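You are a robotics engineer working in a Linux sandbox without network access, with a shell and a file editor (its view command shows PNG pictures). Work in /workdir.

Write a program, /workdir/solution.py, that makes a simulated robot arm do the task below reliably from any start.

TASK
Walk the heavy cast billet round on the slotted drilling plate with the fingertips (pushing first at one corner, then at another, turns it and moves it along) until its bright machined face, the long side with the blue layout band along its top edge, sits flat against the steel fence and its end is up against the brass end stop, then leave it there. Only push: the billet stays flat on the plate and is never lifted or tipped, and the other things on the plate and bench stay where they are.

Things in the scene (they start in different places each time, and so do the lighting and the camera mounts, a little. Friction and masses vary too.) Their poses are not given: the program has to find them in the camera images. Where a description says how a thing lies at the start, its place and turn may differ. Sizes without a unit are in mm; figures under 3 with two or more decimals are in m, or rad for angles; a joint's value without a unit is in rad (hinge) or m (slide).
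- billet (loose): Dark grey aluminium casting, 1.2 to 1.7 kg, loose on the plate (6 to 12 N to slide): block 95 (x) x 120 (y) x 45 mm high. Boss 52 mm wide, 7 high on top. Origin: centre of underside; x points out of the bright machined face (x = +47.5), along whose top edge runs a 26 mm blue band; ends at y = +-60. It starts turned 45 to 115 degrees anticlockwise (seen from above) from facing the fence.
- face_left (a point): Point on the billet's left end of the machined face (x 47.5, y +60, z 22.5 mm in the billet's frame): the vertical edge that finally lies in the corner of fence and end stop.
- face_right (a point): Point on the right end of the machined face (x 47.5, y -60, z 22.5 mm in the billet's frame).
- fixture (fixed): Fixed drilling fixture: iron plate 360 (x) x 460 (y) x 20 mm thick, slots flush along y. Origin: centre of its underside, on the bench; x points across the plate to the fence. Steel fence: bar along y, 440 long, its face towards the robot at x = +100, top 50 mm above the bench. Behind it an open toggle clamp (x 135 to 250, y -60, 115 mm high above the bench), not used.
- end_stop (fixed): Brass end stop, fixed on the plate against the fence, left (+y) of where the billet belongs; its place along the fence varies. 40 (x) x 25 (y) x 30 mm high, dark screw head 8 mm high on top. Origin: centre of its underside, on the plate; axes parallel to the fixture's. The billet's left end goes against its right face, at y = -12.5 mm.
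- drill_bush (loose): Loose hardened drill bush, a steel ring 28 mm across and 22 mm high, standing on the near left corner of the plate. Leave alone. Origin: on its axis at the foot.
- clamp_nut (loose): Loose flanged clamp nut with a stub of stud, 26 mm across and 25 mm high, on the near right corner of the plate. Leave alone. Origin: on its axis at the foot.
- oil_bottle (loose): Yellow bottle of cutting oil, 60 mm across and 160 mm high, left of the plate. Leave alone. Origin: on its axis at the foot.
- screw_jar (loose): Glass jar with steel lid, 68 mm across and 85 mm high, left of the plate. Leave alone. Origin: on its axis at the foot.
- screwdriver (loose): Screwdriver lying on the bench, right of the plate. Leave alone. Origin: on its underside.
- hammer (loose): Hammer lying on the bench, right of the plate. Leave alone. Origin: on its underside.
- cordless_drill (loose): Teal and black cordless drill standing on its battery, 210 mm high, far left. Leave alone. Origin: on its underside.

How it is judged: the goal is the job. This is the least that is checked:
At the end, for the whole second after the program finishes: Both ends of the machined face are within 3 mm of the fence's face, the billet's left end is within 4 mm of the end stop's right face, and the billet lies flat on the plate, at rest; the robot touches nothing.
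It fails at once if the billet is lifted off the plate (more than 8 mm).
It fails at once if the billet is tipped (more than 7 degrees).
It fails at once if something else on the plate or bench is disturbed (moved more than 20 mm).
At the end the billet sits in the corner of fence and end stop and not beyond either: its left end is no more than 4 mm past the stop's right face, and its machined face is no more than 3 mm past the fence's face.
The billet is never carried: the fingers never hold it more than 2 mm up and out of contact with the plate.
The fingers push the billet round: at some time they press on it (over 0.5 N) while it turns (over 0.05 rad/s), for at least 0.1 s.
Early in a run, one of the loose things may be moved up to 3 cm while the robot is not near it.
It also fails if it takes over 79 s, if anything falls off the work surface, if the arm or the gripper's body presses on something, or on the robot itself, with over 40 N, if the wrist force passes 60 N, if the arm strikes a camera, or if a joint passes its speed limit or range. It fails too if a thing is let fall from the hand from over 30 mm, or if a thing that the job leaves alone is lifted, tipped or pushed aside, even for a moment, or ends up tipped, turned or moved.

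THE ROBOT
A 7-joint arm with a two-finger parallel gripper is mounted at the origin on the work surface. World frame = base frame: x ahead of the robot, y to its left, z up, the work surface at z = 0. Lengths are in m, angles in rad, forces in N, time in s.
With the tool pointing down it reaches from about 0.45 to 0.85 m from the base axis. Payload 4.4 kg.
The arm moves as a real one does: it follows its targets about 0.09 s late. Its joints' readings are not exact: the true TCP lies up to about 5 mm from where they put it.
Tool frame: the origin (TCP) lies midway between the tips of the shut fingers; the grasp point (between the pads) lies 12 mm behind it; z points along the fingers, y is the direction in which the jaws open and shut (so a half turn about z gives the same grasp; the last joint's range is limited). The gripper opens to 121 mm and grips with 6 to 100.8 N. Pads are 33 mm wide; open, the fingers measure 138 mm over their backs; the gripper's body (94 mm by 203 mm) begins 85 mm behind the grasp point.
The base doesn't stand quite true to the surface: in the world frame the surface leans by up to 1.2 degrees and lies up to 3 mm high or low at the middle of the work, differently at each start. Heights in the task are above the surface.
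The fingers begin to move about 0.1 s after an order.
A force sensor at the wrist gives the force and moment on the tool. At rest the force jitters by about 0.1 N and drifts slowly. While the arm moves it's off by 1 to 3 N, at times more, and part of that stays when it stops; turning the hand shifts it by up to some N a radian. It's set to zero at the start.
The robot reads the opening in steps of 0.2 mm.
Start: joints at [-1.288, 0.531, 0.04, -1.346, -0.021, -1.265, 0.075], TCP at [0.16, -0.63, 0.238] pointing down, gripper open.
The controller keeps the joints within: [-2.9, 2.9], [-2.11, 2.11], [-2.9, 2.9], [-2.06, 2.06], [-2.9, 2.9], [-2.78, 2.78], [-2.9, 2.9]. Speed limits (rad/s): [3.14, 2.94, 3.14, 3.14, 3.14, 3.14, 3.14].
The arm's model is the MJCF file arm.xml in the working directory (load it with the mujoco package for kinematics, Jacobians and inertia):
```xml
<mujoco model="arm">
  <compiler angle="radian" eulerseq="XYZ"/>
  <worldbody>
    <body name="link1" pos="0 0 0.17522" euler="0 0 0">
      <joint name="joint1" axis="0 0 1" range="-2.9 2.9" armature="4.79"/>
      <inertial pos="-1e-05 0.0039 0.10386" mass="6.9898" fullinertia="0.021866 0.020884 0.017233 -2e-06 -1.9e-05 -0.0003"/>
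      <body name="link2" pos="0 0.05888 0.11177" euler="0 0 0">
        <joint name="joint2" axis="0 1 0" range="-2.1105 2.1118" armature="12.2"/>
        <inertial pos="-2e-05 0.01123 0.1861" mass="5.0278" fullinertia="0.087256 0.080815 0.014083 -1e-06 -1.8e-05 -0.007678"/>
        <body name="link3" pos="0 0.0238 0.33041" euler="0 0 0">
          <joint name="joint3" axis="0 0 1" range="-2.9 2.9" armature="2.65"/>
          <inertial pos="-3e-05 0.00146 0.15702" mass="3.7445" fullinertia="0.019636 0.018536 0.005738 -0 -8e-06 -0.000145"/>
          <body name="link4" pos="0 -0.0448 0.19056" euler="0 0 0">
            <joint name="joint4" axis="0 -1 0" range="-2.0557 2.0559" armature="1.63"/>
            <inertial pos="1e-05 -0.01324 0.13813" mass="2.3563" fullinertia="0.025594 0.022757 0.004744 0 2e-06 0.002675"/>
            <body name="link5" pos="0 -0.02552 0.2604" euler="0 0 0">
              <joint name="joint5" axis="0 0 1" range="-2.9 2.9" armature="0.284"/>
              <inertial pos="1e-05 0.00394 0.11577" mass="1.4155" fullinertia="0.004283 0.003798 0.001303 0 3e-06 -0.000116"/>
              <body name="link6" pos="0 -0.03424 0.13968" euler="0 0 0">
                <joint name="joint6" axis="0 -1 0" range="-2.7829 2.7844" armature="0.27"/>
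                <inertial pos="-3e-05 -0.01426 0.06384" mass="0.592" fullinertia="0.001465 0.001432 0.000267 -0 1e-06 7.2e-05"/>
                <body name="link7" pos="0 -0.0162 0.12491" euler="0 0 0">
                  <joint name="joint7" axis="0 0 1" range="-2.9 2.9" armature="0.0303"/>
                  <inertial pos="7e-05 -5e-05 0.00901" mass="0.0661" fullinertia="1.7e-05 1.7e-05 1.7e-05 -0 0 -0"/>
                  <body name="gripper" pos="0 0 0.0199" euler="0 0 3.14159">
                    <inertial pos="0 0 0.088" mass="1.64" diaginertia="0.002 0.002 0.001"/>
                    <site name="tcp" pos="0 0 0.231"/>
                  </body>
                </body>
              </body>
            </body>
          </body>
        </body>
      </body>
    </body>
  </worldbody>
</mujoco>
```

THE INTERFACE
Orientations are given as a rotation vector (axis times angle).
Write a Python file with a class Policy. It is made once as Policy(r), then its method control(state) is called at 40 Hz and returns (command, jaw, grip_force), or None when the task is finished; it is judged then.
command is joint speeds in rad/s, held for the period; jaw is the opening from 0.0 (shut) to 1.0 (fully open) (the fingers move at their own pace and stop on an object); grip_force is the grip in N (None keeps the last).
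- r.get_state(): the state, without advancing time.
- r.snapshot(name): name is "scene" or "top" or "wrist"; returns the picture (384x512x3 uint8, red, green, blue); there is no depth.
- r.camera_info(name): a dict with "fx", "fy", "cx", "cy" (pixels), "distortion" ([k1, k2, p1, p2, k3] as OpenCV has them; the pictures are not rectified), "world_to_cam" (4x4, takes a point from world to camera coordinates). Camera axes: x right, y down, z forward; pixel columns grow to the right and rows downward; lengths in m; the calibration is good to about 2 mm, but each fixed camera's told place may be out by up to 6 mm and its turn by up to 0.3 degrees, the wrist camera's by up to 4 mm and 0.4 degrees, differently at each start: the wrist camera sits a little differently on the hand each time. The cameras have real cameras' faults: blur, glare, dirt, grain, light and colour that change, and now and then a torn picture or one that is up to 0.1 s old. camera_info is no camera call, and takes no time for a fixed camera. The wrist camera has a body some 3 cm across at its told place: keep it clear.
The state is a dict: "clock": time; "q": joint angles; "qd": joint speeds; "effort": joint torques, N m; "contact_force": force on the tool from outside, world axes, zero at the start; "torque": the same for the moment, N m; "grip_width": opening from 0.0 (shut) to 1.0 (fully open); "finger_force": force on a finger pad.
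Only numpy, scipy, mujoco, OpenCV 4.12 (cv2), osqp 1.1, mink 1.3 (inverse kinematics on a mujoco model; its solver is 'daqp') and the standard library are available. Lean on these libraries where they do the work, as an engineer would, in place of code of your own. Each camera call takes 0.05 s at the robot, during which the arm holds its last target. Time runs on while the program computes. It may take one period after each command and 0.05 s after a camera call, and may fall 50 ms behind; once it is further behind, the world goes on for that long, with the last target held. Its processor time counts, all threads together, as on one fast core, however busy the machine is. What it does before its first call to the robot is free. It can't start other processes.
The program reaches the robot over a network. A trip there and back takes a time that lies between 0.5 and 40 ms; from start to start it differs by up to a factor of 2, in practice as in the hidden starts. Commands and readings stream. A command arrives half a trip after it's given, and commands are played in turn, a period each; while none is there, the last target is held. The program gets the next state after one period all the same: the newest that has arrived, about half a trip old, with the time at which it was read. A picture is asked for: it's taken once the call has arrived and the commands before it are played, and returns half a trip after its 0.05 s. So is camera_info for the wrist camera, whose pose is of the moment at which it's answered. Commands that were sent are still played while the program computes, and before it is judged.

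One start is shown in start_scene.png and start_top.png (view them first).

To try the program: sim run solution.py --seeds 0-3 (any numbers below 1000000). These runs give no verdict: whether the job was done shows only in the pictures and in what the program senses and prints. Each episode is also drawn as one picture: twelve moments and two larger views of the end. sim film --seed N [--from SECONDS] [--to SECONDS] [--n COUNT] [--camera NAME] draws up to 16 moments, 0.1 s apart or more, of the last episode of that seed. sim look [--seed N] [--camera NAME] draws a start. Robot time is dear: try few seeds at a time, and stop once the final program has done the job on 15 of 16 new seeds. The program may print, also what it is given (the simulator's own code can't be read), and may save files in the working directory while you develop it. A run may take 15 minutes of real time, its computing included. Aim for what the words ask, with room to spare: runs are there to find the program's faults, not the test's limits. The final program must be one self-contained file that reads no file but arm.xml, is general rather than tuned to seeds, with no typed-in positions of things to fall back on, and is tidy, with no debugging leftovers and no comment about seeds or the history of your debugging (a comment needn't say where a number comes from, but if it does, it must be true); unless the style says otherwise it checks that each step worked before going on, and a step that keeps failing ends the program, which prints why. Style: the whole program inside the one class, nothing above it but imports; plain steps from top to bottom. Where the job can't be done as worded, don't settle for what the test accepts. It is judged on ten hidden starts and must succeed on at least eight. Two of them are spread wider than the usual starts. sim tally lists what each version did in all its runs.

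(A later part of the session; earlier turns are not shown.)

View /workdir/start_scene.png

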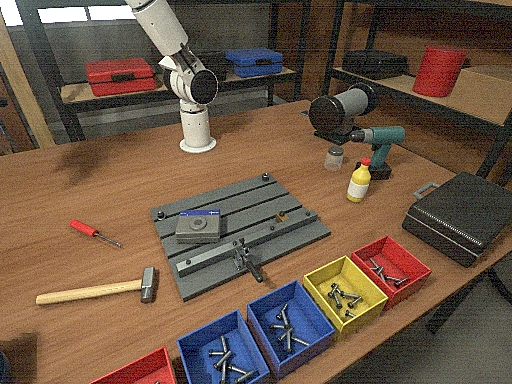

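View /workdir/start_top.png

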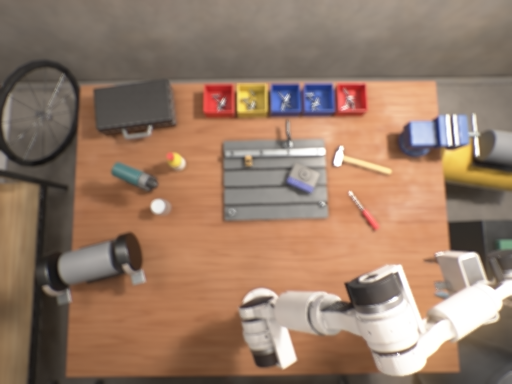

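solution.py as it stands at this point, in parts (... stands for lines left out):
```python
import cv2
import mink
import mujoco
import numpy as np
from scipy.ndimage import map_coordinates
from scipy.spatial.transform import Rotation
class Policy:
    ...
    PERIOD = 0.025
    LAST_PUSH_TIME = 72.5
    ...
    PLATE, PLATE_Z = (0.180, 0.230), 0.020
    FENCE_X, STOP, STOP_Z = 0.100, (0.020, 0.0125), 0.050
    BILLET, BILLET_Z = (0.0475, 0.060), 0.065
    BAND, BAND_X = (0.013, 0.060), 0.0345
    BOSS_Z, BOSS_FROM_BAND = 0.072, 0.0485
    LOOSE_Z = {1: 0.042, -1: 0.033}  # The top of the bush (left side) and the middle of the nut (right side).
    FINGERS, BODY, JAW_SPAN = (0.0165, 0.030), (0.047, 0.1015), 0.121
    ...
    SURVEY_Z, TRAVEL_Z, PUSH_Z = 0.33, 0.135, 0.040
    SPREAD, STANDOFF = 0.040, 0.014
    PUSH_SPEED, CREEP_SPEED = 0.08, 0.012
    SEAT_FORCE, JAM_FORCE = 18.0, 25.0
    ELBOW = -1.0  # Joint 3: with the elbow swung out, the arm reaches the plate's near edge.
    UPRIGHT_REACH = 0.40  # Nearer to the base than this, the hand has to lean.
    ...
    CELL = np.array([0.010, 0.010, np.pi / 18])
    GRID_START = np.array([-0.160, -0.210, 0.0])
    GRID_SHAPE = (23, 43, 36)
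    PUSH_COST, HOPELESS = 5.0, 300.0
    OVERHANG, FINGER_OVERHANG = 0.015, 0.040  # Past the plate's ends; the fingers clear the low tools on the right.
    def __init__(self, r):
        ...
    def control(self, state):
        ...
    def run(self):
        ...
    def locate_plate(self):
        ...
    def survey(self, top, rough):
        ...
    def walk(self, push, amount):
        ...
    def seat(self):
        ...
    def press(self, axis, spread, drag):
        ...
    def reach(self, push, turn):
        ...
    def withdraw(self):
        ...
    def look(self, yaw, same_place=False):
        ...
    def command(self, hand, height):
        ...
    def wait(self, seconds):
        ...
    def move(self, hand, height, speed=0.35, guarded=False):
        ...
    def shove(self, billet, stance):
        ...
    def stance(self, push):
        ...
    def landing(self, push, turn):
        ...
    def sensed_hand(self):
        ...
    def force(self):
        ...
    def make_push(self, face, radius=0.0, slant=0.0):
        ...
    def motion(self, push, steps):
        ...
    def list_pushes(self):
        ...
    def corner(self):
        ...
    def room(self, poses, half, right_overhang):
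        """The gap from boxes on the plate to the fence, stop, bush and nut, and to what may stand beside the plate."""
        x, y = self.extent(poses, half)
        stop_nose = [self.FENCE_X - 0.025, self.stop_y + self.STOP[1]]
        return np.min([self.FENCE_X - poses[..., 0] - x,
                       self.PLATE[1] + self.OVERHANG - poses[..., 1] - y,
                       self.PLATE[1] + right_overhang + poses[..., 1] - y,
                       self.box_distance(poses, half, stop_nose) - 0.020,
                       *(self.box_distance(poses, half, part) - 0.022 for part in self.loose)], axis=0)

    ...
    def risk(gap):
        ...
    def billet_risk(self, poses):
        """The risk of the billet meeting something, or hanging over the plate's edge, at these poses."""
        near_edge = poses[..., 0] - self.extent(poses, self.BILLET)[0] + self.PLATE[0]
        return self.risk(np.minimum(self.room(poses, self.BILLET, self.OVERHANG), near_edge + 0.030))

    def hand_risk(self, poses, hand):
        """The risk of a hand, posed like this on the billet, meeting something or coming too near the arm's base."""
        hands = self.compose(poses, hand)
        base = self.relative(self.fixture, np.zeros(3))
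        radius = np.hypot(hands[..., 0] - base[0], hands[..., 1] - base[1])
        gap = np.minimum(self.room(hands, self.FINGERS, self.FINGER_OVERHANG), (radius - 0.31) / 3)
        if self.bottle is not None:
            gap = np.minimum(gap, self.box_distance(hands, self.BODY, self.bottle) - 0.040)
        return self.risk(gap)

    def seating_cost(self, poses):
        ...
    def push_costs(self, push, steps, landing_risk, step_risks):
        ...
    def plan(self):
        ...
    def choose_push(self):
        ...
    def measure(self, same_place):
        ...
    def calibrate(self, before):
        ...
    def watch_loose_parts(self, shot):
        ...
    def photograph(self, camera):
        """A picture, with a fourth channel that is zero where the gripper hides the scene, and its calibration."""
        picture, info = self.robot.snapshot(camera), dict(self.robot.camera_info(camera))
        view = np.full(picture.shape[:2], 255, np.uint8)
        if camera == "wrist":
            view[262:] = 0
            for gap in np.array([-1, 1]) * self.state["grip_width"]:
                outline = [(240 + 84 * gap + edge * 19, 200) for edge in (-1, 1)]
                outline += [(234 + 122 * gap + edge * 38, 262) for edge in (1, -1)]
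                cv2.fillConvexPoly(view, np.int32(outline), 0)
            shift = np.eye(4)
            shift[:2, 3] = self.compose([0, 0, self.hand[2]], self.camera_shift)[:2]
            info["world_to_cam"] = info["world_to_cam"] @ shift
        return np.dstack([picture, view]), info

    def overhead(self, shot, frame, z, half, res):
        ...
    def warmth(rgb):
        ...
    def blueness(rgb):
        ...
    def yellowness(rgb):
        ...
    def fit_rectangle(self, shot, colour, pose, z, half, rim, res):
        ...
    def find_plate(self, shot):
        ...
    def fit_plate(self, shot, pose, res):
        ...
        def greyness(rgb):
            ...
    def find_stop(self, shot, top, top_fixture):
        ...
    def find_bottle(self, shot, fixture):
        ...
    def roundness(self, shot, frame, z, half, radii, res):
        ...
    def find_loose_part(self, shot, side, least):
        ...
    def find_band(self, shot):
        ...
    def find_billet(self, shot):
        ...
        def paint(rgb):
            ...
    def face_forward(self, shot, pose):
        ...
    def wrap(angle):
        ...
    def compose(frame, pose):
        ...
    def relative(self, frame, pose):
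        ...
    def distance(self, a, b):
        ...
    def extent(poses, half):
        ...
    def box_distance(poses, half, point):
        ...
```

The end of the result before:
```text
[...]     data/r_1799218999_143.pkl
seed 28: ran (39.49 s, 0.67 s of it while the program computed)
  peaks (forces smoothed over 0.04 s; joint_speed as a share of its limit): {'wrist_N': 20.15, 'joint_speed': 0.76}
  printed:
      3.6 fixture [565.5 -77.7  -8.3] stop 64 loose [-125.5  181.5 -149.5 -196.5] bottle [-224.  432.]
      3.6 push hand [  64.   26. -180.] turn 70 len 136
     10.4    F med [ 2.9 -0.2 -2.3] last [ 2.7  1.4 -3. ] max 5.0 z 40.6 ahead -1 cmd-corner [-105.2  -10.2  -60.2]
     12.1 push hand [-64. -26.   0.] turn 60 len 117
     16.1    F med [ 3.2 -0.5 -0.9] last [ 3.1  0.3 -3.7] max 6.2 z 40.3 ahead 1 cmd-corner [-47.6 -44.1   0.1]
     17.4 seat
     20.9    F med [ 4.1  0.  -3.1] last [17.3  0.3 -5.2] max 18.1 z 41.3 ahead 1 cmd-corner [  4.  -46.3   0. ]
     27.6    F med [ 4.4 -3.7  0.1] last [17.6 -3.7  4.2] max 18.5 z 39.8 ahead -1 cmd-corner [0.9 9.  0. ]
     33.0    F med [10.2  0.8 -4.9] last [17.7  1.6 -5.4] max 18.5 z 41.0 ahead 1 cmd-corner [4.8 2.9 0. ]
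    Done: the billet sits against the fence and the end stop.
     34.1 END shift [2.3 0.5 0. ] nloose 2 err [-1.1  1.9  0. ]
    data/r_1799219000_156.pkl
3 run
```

```bash
cd /workdir; cat > dev/pocket.py <<'EOF'
import sys,time,numpy as np
sys.path.insert(0,'.'); from solution import Policy
from multiprocessing import Pool
class R:
    def get_state(s): return dict(q=[-1.288,0.531,0.04,-1.346,-0.021,-1.265,0.075],clock=0)
def variant(name):
    class V(Policy):
        @staticmethod
        def risk(gap): return 12*np.clip((0.022-gap)/0.016,0,None)**2+1000*(gap<0.0)
        def billet_risk(self,poses):
            near=poses[...,0]-self.extent(poses,self.BILLET)[0]+self.PLATE[0]
            g=np.minimum(self.room(poses,self.BILLET,self.OVERHANG),near+.03)
            return 12*np.clip((0.022-g)/0.016,0,None)**2+1000*(g<-0.004)
        def hand_risk(self,poses,hand):
            hands=self.compose(poses,hand); base=self.relative(self.fixture,np.zeros(3))
            radius=np.hypot(hands[...,0]-base[0],hands[...,1]-base[1])
            if 'j' in name: self.OVERHANG=0.08
            gap=np.minimum(self.room(hands,self.FINGERS,self.FINGER_OVERHANG),(radius-.31)/3); self.OVERHANG=0.015
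            if 'j' in name: gap=np.minimum(gap,self.box_distance(hands,self.FINGERS,self.jar)-0.044)
            gap=np.minimum(gap,self.box_distance(hands,self.BODY,self.bottle)-(0.030 if 'b' in name else .04))
            return self.risk(gap)
        def make_push(self,face,radius=0.,slant=0.):
            p=super().make_push(face,radius,slant); return p
        def list_pushes(self):
            super().list_pushes()
            extra=[]
            if 's' in name: extra+=[self.make_push(f,slant=s) for f in (0,2) for s in (.5,-.5)]
            if 'f' in name:
                for f in range(4):
                    for r in (.065,-.065):
                        p=self.make_push(f,r); p['pivot']=self.compose([0,0,f*np.pi/2],[.025,r*.9,0])[:2]; p['stride']=np.hypot(*p['hand'][:2]-p['pivot'])*self.CELL[2]; extra.append(p)
            for push in extra:
                ends=self.compose(self.grid,self.motion(push,push["steps"])[:,None]); cells=np.rint((ends-self.GRID_START)/self.CELL).astype(int)
                push["leads_to"]=np.ravel_multi_index(tuple(np.moveaxis(cells,-1,0)),self.GRID_SHAPE,mode=("clip","clip","wrap"))
            self.pushes+=extra
    return V
def trial(name):
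    P=variant(name)(R()); rng=np.random.default_rng(5); N=[];G=[]
    for sc in range(20):
        P.fixture=np.array([rng.uniform(.48,.62),rng.uniform(-.13,.16),rng.uniform(-.16,.16)]); P.stop_y=rng.uniform(.04,.12)
        P.loose=[np.array([rng.uniform(-.16,-.12),rng.uniform(.18,.215)]),np.array([rng.uniform(-.155,-.115),-rng.uniform(.175,.205)])]
        a=[np.array([x,max(.28,rng.uniform(.36,.47)-P.fixture[1])]) for x in (rng.uniform(-.22,-.06),rng.uniform(0,.11))]
        P.bottle,P.jar=a if sc%2 else a[::-1]
        P.plan(); r2=np.random.default_rng(sc); r3=np.random.default_rng(0)
        for k in range(15):
            while 1:
                b=np.array([r2.uniform(-.105,.005),r2.uniform(.08,.15),r2.uniform(-np.pi,np.pi)])
                if P.room(b,P.BILLET,0.02)>0.002 and b[0]-P.extent(b,P.BILLET)[0]>-.178: break
            P.billet=b; P.has_turned=False; n=0; g=1
            try:
                while n<9:
                    p,a=P.choose_push()
                    if p is None: break
                    path=P.compose(P.billet,P.motion(p,np.linspace(0,a,30))); P.OVERHANG=.1
                    g=min(g,P.room(P.compose(path,p['hand']),P.FINGERS,.1).min(),P.room(P.compose(path[0],p['landing']),P.FINGERS,.1)); P.OVERHANG=.015
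                    P.billet=path[-1]+r3.normal(size=3)*[.0015,.0015,.006]; P.billet[2]=P.wrap(P.billet[2]); P.has_turned|=bool(p['turn']); n+=1
            except RuntimeError: n=10
            N.append(n); G.append(g)
    return name,np.bincount(N,minlength=11),(np.array(G)<.005).sum(),(np.array(G)<.01).sum()
if __name__=='__main__':
    for r in Pool(4).map(trial,sys.argv[1:]): print(*r)
EOF
OMP_NUM_THREADS=1 python dev/pocket.py x b j jb bs bf bsf jbsf
```

```text
x [  0  22 175  75  13   4   2   0   0   4   5] 12 30
b [  0  22 180  76  10   4   1   2   0   3   2] 6 25
j [  0  23 195  64   7   2   0   0   1   3   5] 10 24
jb [  0  23 203  63   7   1   0   0   0   1   2] 4 18
bs [  0  22 177  81   8   6   2   1   0   1   2] 4 22
bf [  0  29 191  53  22   2   1   0   1   0   1] 1 18
bsf [  0  29 189  58  18   4   0   0   1   0   1] 1 16
jbsf [  0  30 216  40  10   1   1   0   1   0   1] 2 13
```

```bash
cd /workdir; python - <<'EOF'
s=open('solution.py').read()
def rep(a,b,n=1):
    global s
    assert s.count(a)==n,(a,s.count(a)); s=s.replace(a,b)
rep('''    @staticmethod
    def risk(gap):
        """The cost of passing something with this gap."""
        return 12 * np.clip((0.022 - gap) / 0.016, 0, 3) ** 2 + 100 * (gap < 0.002)''','''    def risk(self, gap, least=0.0):
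        """The cost of passing something with this gap; a gap below the least rules the push out."""
        return 12 * (np.maximum(0.022 - gap, 0) / 0.016) ** 2 + 4 * self.HOPELESS * (gap < least)''')
rep('near_edge + 0.030))','near_edge + 0.030), -0.004)')
rep('self.bottle) - 0.040)','self.bottle) - 0.030)')
rep('''        """The gap from boxes on the plate to the fence, stop, bush and nut, and to what may stand beside the plate."""
''','''        """The gap from boxes on the plate to the fence, stop, bush and nut, and to what may stand beside the plate.

        The stop's nose, the bush and the nut count as circles that are a few millimetres too large.
        """
''')
rep('''        if camera == "wrist":
            view[262:] = 0''','''        if camera == "wrist":  # Mask the gripper's body and fingers, and apply what calibrate() has learnt.
            view[262:] = 0''')
open('solution.py','w').write(s)
EOF
python dev/plantest.py 3 | tail -8; awk 'length>120{print FILENAME": "FNR}' solution.py; md5sum solution.py; sim run solution.py --seeds 1001-1008
```

```text
hard 12 [ -2.6 155.3 157.8] fix [ 584.  -117.5    3.2] stop 59 gaps [-1.7  1.9] cost None start gap 16
hard 8 [ 13.8 147.5 109.6] fix [581.1 -44.9  -1.7] stop 60 gaps [-4.5  0.4] cost None start gap 14
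hard 12 [-91.  151.3 -69.1] fix [ 517.9 -101.9   -3.3] stop 103 gaps [-0.2  1.5] cost None start gap 5
hard 12 [-22.3 158.9  42.3] fix [ 517.9 -101.9   -3.3] stop 103 gaps [-0.9  1. ] cost None start gap 10
hard 99 [-14.5 158.7 177.3] fix [ 517.9 -101.9   -3.3] stop 103 gaps [1000. 1000.] cost None start gap 24
hard 4 [-61.8 132.  -66.3] fix [607.2 146.5  -6.4] stop 93 gaps [7.4 3.6] cost None start gap 7
plan 0.7400215599999953 choose 0.020310715999997342 [  0 194 214  49   8   4   2   1   2   1   0   0   4   1] time pct [13.  20.1 49. ] gaps [[ 0.6 11.4 27.7]
 [ 2.4 13.1 28.5]]
edd77d5ee85ca67dae26f61137b5f6e5  solution.py
seed 1001: ran (31.45 s, 1.25 s of it while the program computed)
  peaks (forces smoothed over 0.04 s; joint_speed as a share of its limit): {'wrist_N': 20.17, 'joint_speed': 0.77}
  printed:
    The scene looks different from what was planned for; planning again.
    Done: the billet sits against the fence and the end stop.
seed 1002: ran (31.06 s, 0.56 s of it while the program computed)
  peaks (forces smoothed over 0.04 s; joint_speed as a share of its limit): {'wrist_N': 19.56, 'joint_speed': 0.76}
  printed:
    Done: the billet sits against the fence and the end stop.
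seed 1003: ran (31.86 s, 0.52 s of it while the program computed)
  peaks (forces smoothed over 0.04 s; joint_speed as a share of its limit): {'wrist_N': 19.21, 'joint_speed': 0.77}
  printed:
    Done: the billet sits against the fence and the end stop.
seed 1004: ran (26.63 s, 1.11 s of it while the program computed)
  peaks (forces smoothed over 0.04 s; joint_speed as a share of its limit): {'wrist_N': 20.24, 'joint_speed': 0.73}
  printed:
    The scene looks different from what was planned for; planning again.
    Done: the billet sits against the fence and the end stop.
seed 1005: ran (31.34 s, 0.76 s of it while the program computed)
  peaks (forces smoothed over 0.04 s; joint_speed as a share of its limit): {'wrist_N': 19.52, 'joint_speed': 0.76}
  printed:
    Done: the billet sits against the fence and the end stop.
seed 1006: ran (41.81 s, 0.75 s of it while the program computed)
  peaks (forces smoothed over 0.04 s; joint_speed as a share of its limit): {'wrist_N': 19.21, 'joint_speed': 0.77}
  printed:
    Done: the billet sits against the fence and the end stop.
seed 1007: ran (38.47 s, 0.61 s of it while the program computed)
  peaks (forces smoothed over 0.04 s; joint_speed as a share of its limit): {'wrist_N': 19.46, 'joint_speed': 0.75}
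  printed:
    Done: the billet sits against the fence and the end stop.
seed 1008: ran (36.53 s, 0.74 s of it while the program computed)
  peaks (forces smoothed over 0.04 s; joint_speed as a share of its limit): {'wrist_N': 20.16, 'joint_speed': 0.78}
  printed:
    Done: the billet sits against the fence and the end stop.
seed 1001 drawn, picture: /workdir/pics/film_40_1001.png
seed 1002 drawn, picture: /workdir/pics/film_40_1002.png
seed 1003 drawn, picture: /workdir/pics/film_40_1003.png
seed 1004 drawn, picture: /workdir/pics/film_40_1004.png
seed 1005 drawn, picture: /workdir/pics/film_40_1005.png
seed 1006 drawn, picture: /workdir/pics/film_40_1006.png
seed 1007 drawn, picture: /workdir/pics/film_40_1007.png
seed 1008 drawn, picture: /workdir/pics/film_40_1008.png
8 run
```

```bash
cd /workdir; sim run solution.py --seeds 1009-1016 | grep -v drawn; sim film --seed 1001 --from 0 --to 100 --n 2 --camera scene; python -c "
import cv2,glob
print(cv2.imread(sorted(glob.glob('pics/part_*_1001.png'))[-1]).shape)
ims=[cv2.resize(cv2.imread(glob.glob('pics/film_*_%d.png'%s)[0])[675+10:675+290,130:470],None,fx=1.2,fy=1.2,interpolation=cv2.INTER_CUBIC) for s in range(1001,1017)]
import numpy as np
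cv2.imwrite('m.png',np.vstack([np.hstack(ims[i:i+4]) for i in range(0,16,4)]))"
```

View /workdir/m.png

```text
seed 1009: ran (36.75 s, 0.74 s of it while the program computed)
  peaks (forces smoothed over 0.04 s; joint_speed as a share of its limit): {'wrist_N': 19.41, 'joint_speed': 0.74}
  printed:
    Done: the billet sits against the fence and the end stop.
seed 1010: ran (26.31 s, 0.76 s of it while the program computed)
  peaks (forces smoothed over 0.04 s; joint_speed as a share of its limit): {'wrist_N': 19.73, 'joint_speed': 0.72}
  printed:
    Done: the billet sits against the fence and the end stop.
seed 1011: ran (28.83 s, 0.78 s of it while the program computed)
  peaks (forces smoothed over 0.04 s; joint_speed as a share of its limit): {'wrist_N': 19.62, 'joint_speed': 0.79}
  printed:
    Done: the billet sits against the fence and the end stop.
seed 1012: ran (26.57 s, 0.7 s of it while the program computed)
  peaks (forces smoothed over 0.04 s; joint_speed as a share of its limit): {'wrist_N': 19.83, 'joint_speed': 0.77}
  printed:
    Done: the billet sits against the fence and the end stop.
seed 1013: ran (29.81 s, 0.68 s of it while the program computed)
  peaks (forces smoothed over 0.04 s; joint_speed as a share of its limit): {'wrist_N': 19.82, 'joint_speed': 0.76}
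  printed:
    Done: the billet sits against the fence and the end stop.
seed 1014: ran (37.95 s, 0.62 s of it while the program computed)
  peaks (forces smoothed over 0.04 s; joint_speed as a share of its limit): {'wrist_N': 19.16, 'joint_speed': 0.78}
  printed:
    Done: the billet sits against the fence and the end stop.
seed 1015: ran (36.55 s, 0.7 s of it while the program computed)
  peaks (forces smoothed over 0.04 s; joint_speed as a share of its limit): {'wrist_N': 20.03, 'joint_speed': 0.73}
  printed:
    Done: the billet sits against the fence and the end stop.
seed 1016: ran (29.4 s, 0.72 s of it while the program computed)
  peaks (forces smoothed over 0.04 s; joint_speed as a share of its limit): {'wrist_N': 19.93, 'joint_speed': 0.77}
  printed:
    Done: the billet sits against the fence and the end stop.
8 run
picture: /workdir/pics/part_3_1001.png
(450, 1200, 3)
```

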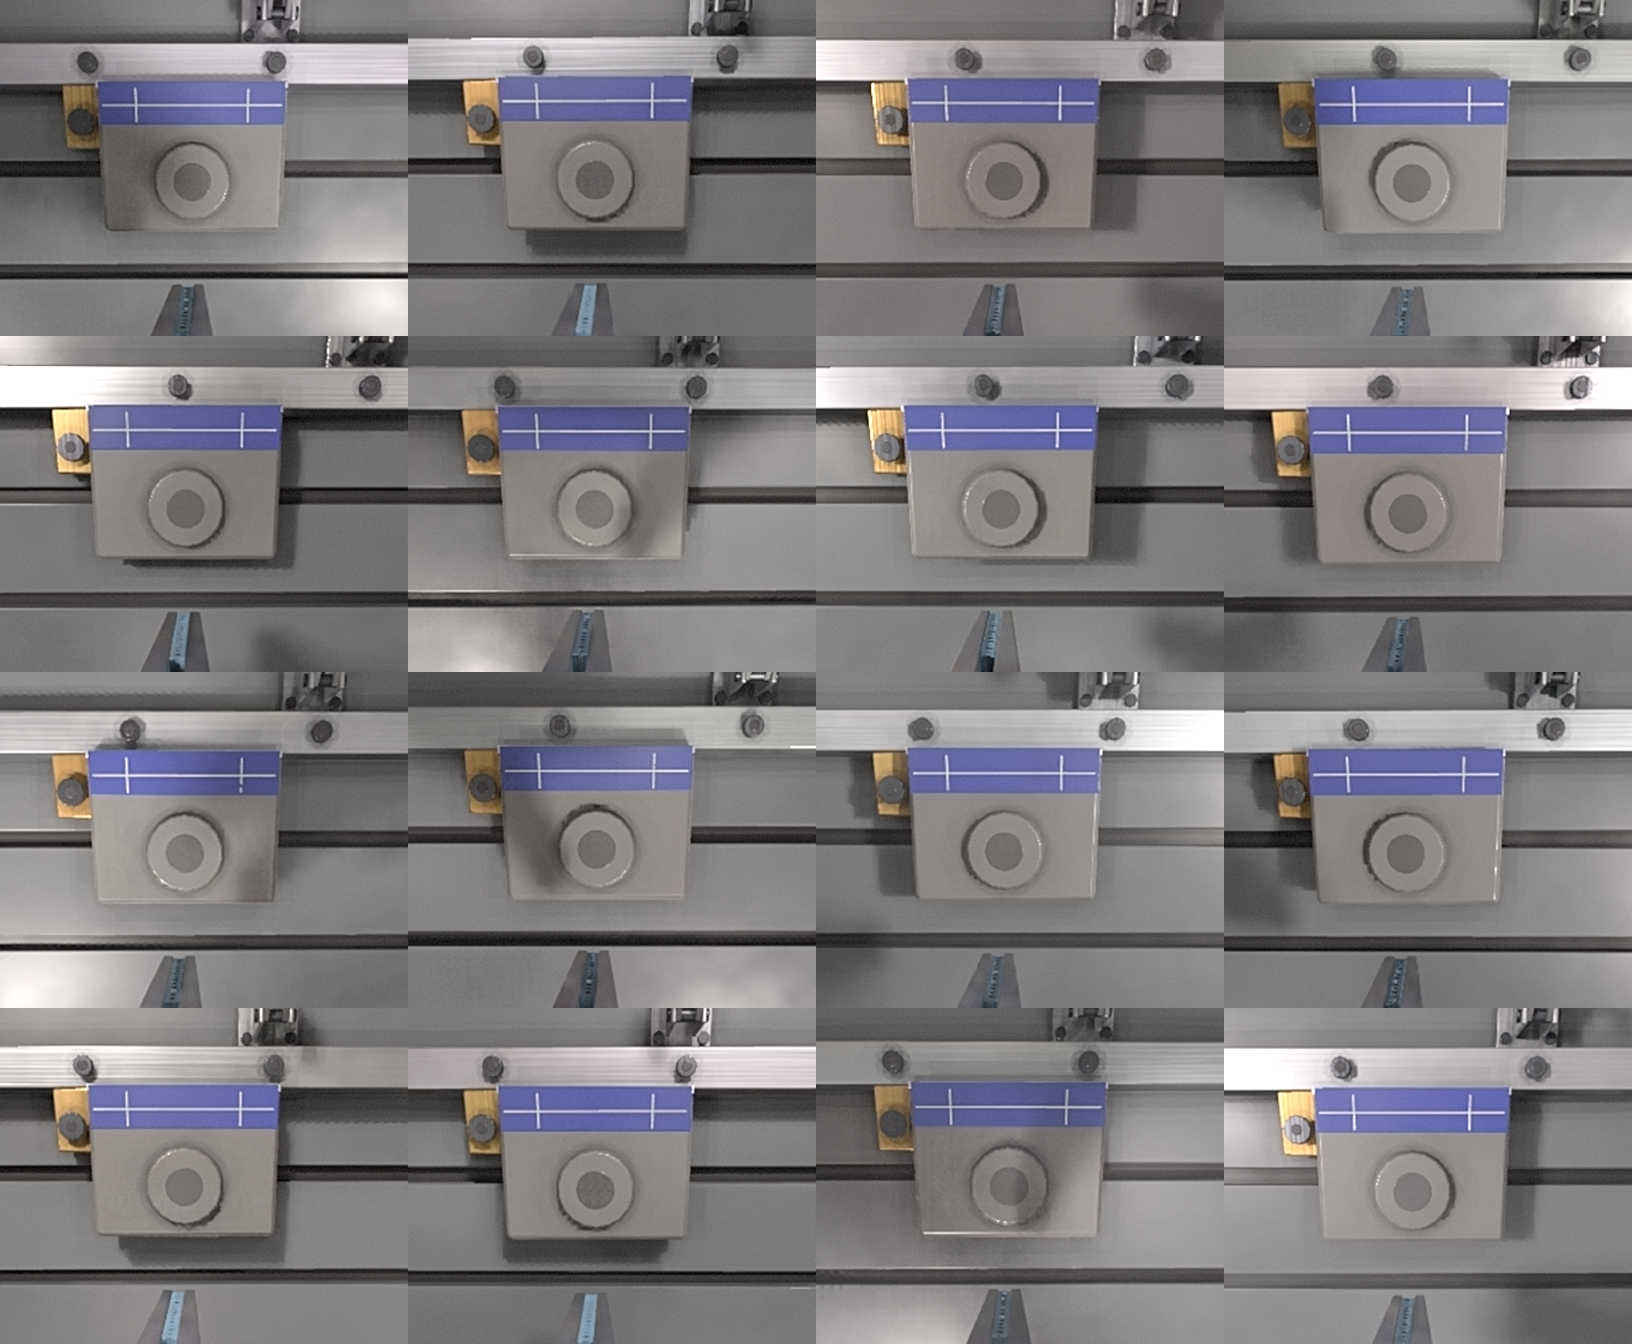

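```bash
cd /workdir; for s in $(seq 1001 1016); do sim film --seed $s --from 0 --to 100 --n 2 --camera scene; done > parts.txt; python - <<'EOF'
import cv2,numpy as np
out=[]
for k,l in enumerate(open('parts.txt')):
    im=cv2.imread(l.split()[-1]); a,b=(cv2.cvtColor(x,cv2.COLOR_BGR2GRAY) for x in (im[:,:600],im[:,600:]))
    o=cv2.resize(np.dstack([a,a,b])[130:370,40:500],None,fx=.92,fy=.92,interpolation=cv2.INTER_AREA); cv2.putText(o,str(1001+k),(2,15),0,.5,(0,255,255)); out.append(o)
cv2.imwrite('m.png',cv2.resize(np.vstack([np.hstack(out[i:i+4]) for i in range(0,16,4)]),None,fx=1.15,fy=1.15,interpolation=cv2.INTER_CUBIC))
EOF
sim tally | tail -20
```

View /workdir/m.png

```text
version 1, dev/explore.py: 1 runs, on seeds 0; peak wrist force 2 N, highest fall 0 mm, largest shift of a thing to be left alone 0 mm
version 2, dev/views.py: 12 runs, on seeds 1-12; peak wrist force 2 N, highest fall 0 mm, largest shift of a thing to be left alone 0 mm
version 3, dev/run.py: 1 runs, on seeds 6; peak wrist force 4 N, highest fall 0 mm, largest shift of a thing to be left alone 0 mm
version 4, dev/run.py: 2 runs, on seeds 2,6; peak wrist force 38 N, highest fall 0 mm, largest shift of a thing to be left alone 0 mm
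version 5, dev/run.py: 4 runs, on seeds 1-4; peak wrist force 21 N, highest fall 0 mm, largest shift of a thing to be left alone 0 mm
version 6, dev/run.py: 8 runs, on seeds 0,21,58,65,72,76,88,94; peak wrist force 20 N, highest fall 0 mm, largest shift of a thing to be left alone 0 mm
version 7, dev/run.py: 1 runs, on seeds 5; peak wrist force 40 N, highest fall 0 mm, largest shift of a thing to be left alone 0 mm
version 8, dev/run.py: 3 runs, on seeds 28,63,94; peak wrist force 20 N, highest fall 0 mm, largest shift of a thing to be left alone 0 mm
version 9, solution.py as it stands: 16 runs, on seeds 1001-1016; peak wrist force 20 N, highest fall 0 mm, largest shift of a thing to be left alone 0 mm
```

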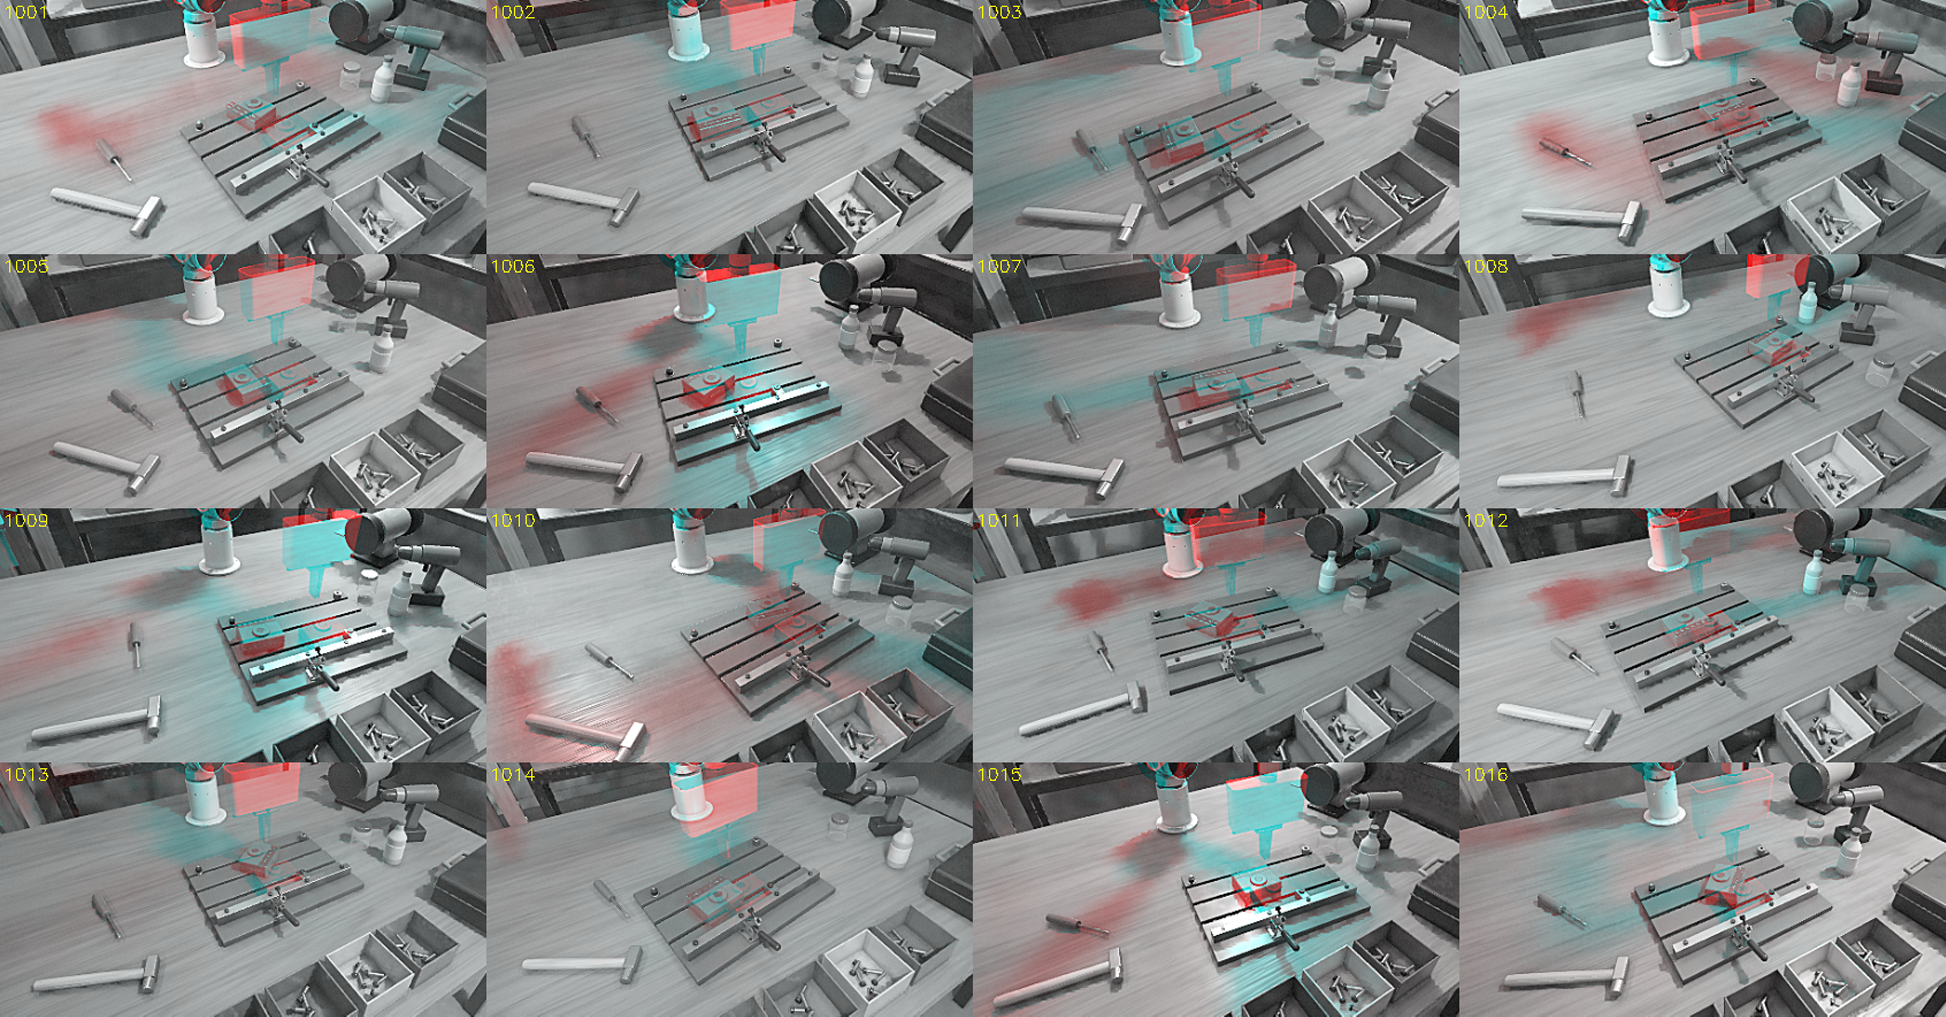

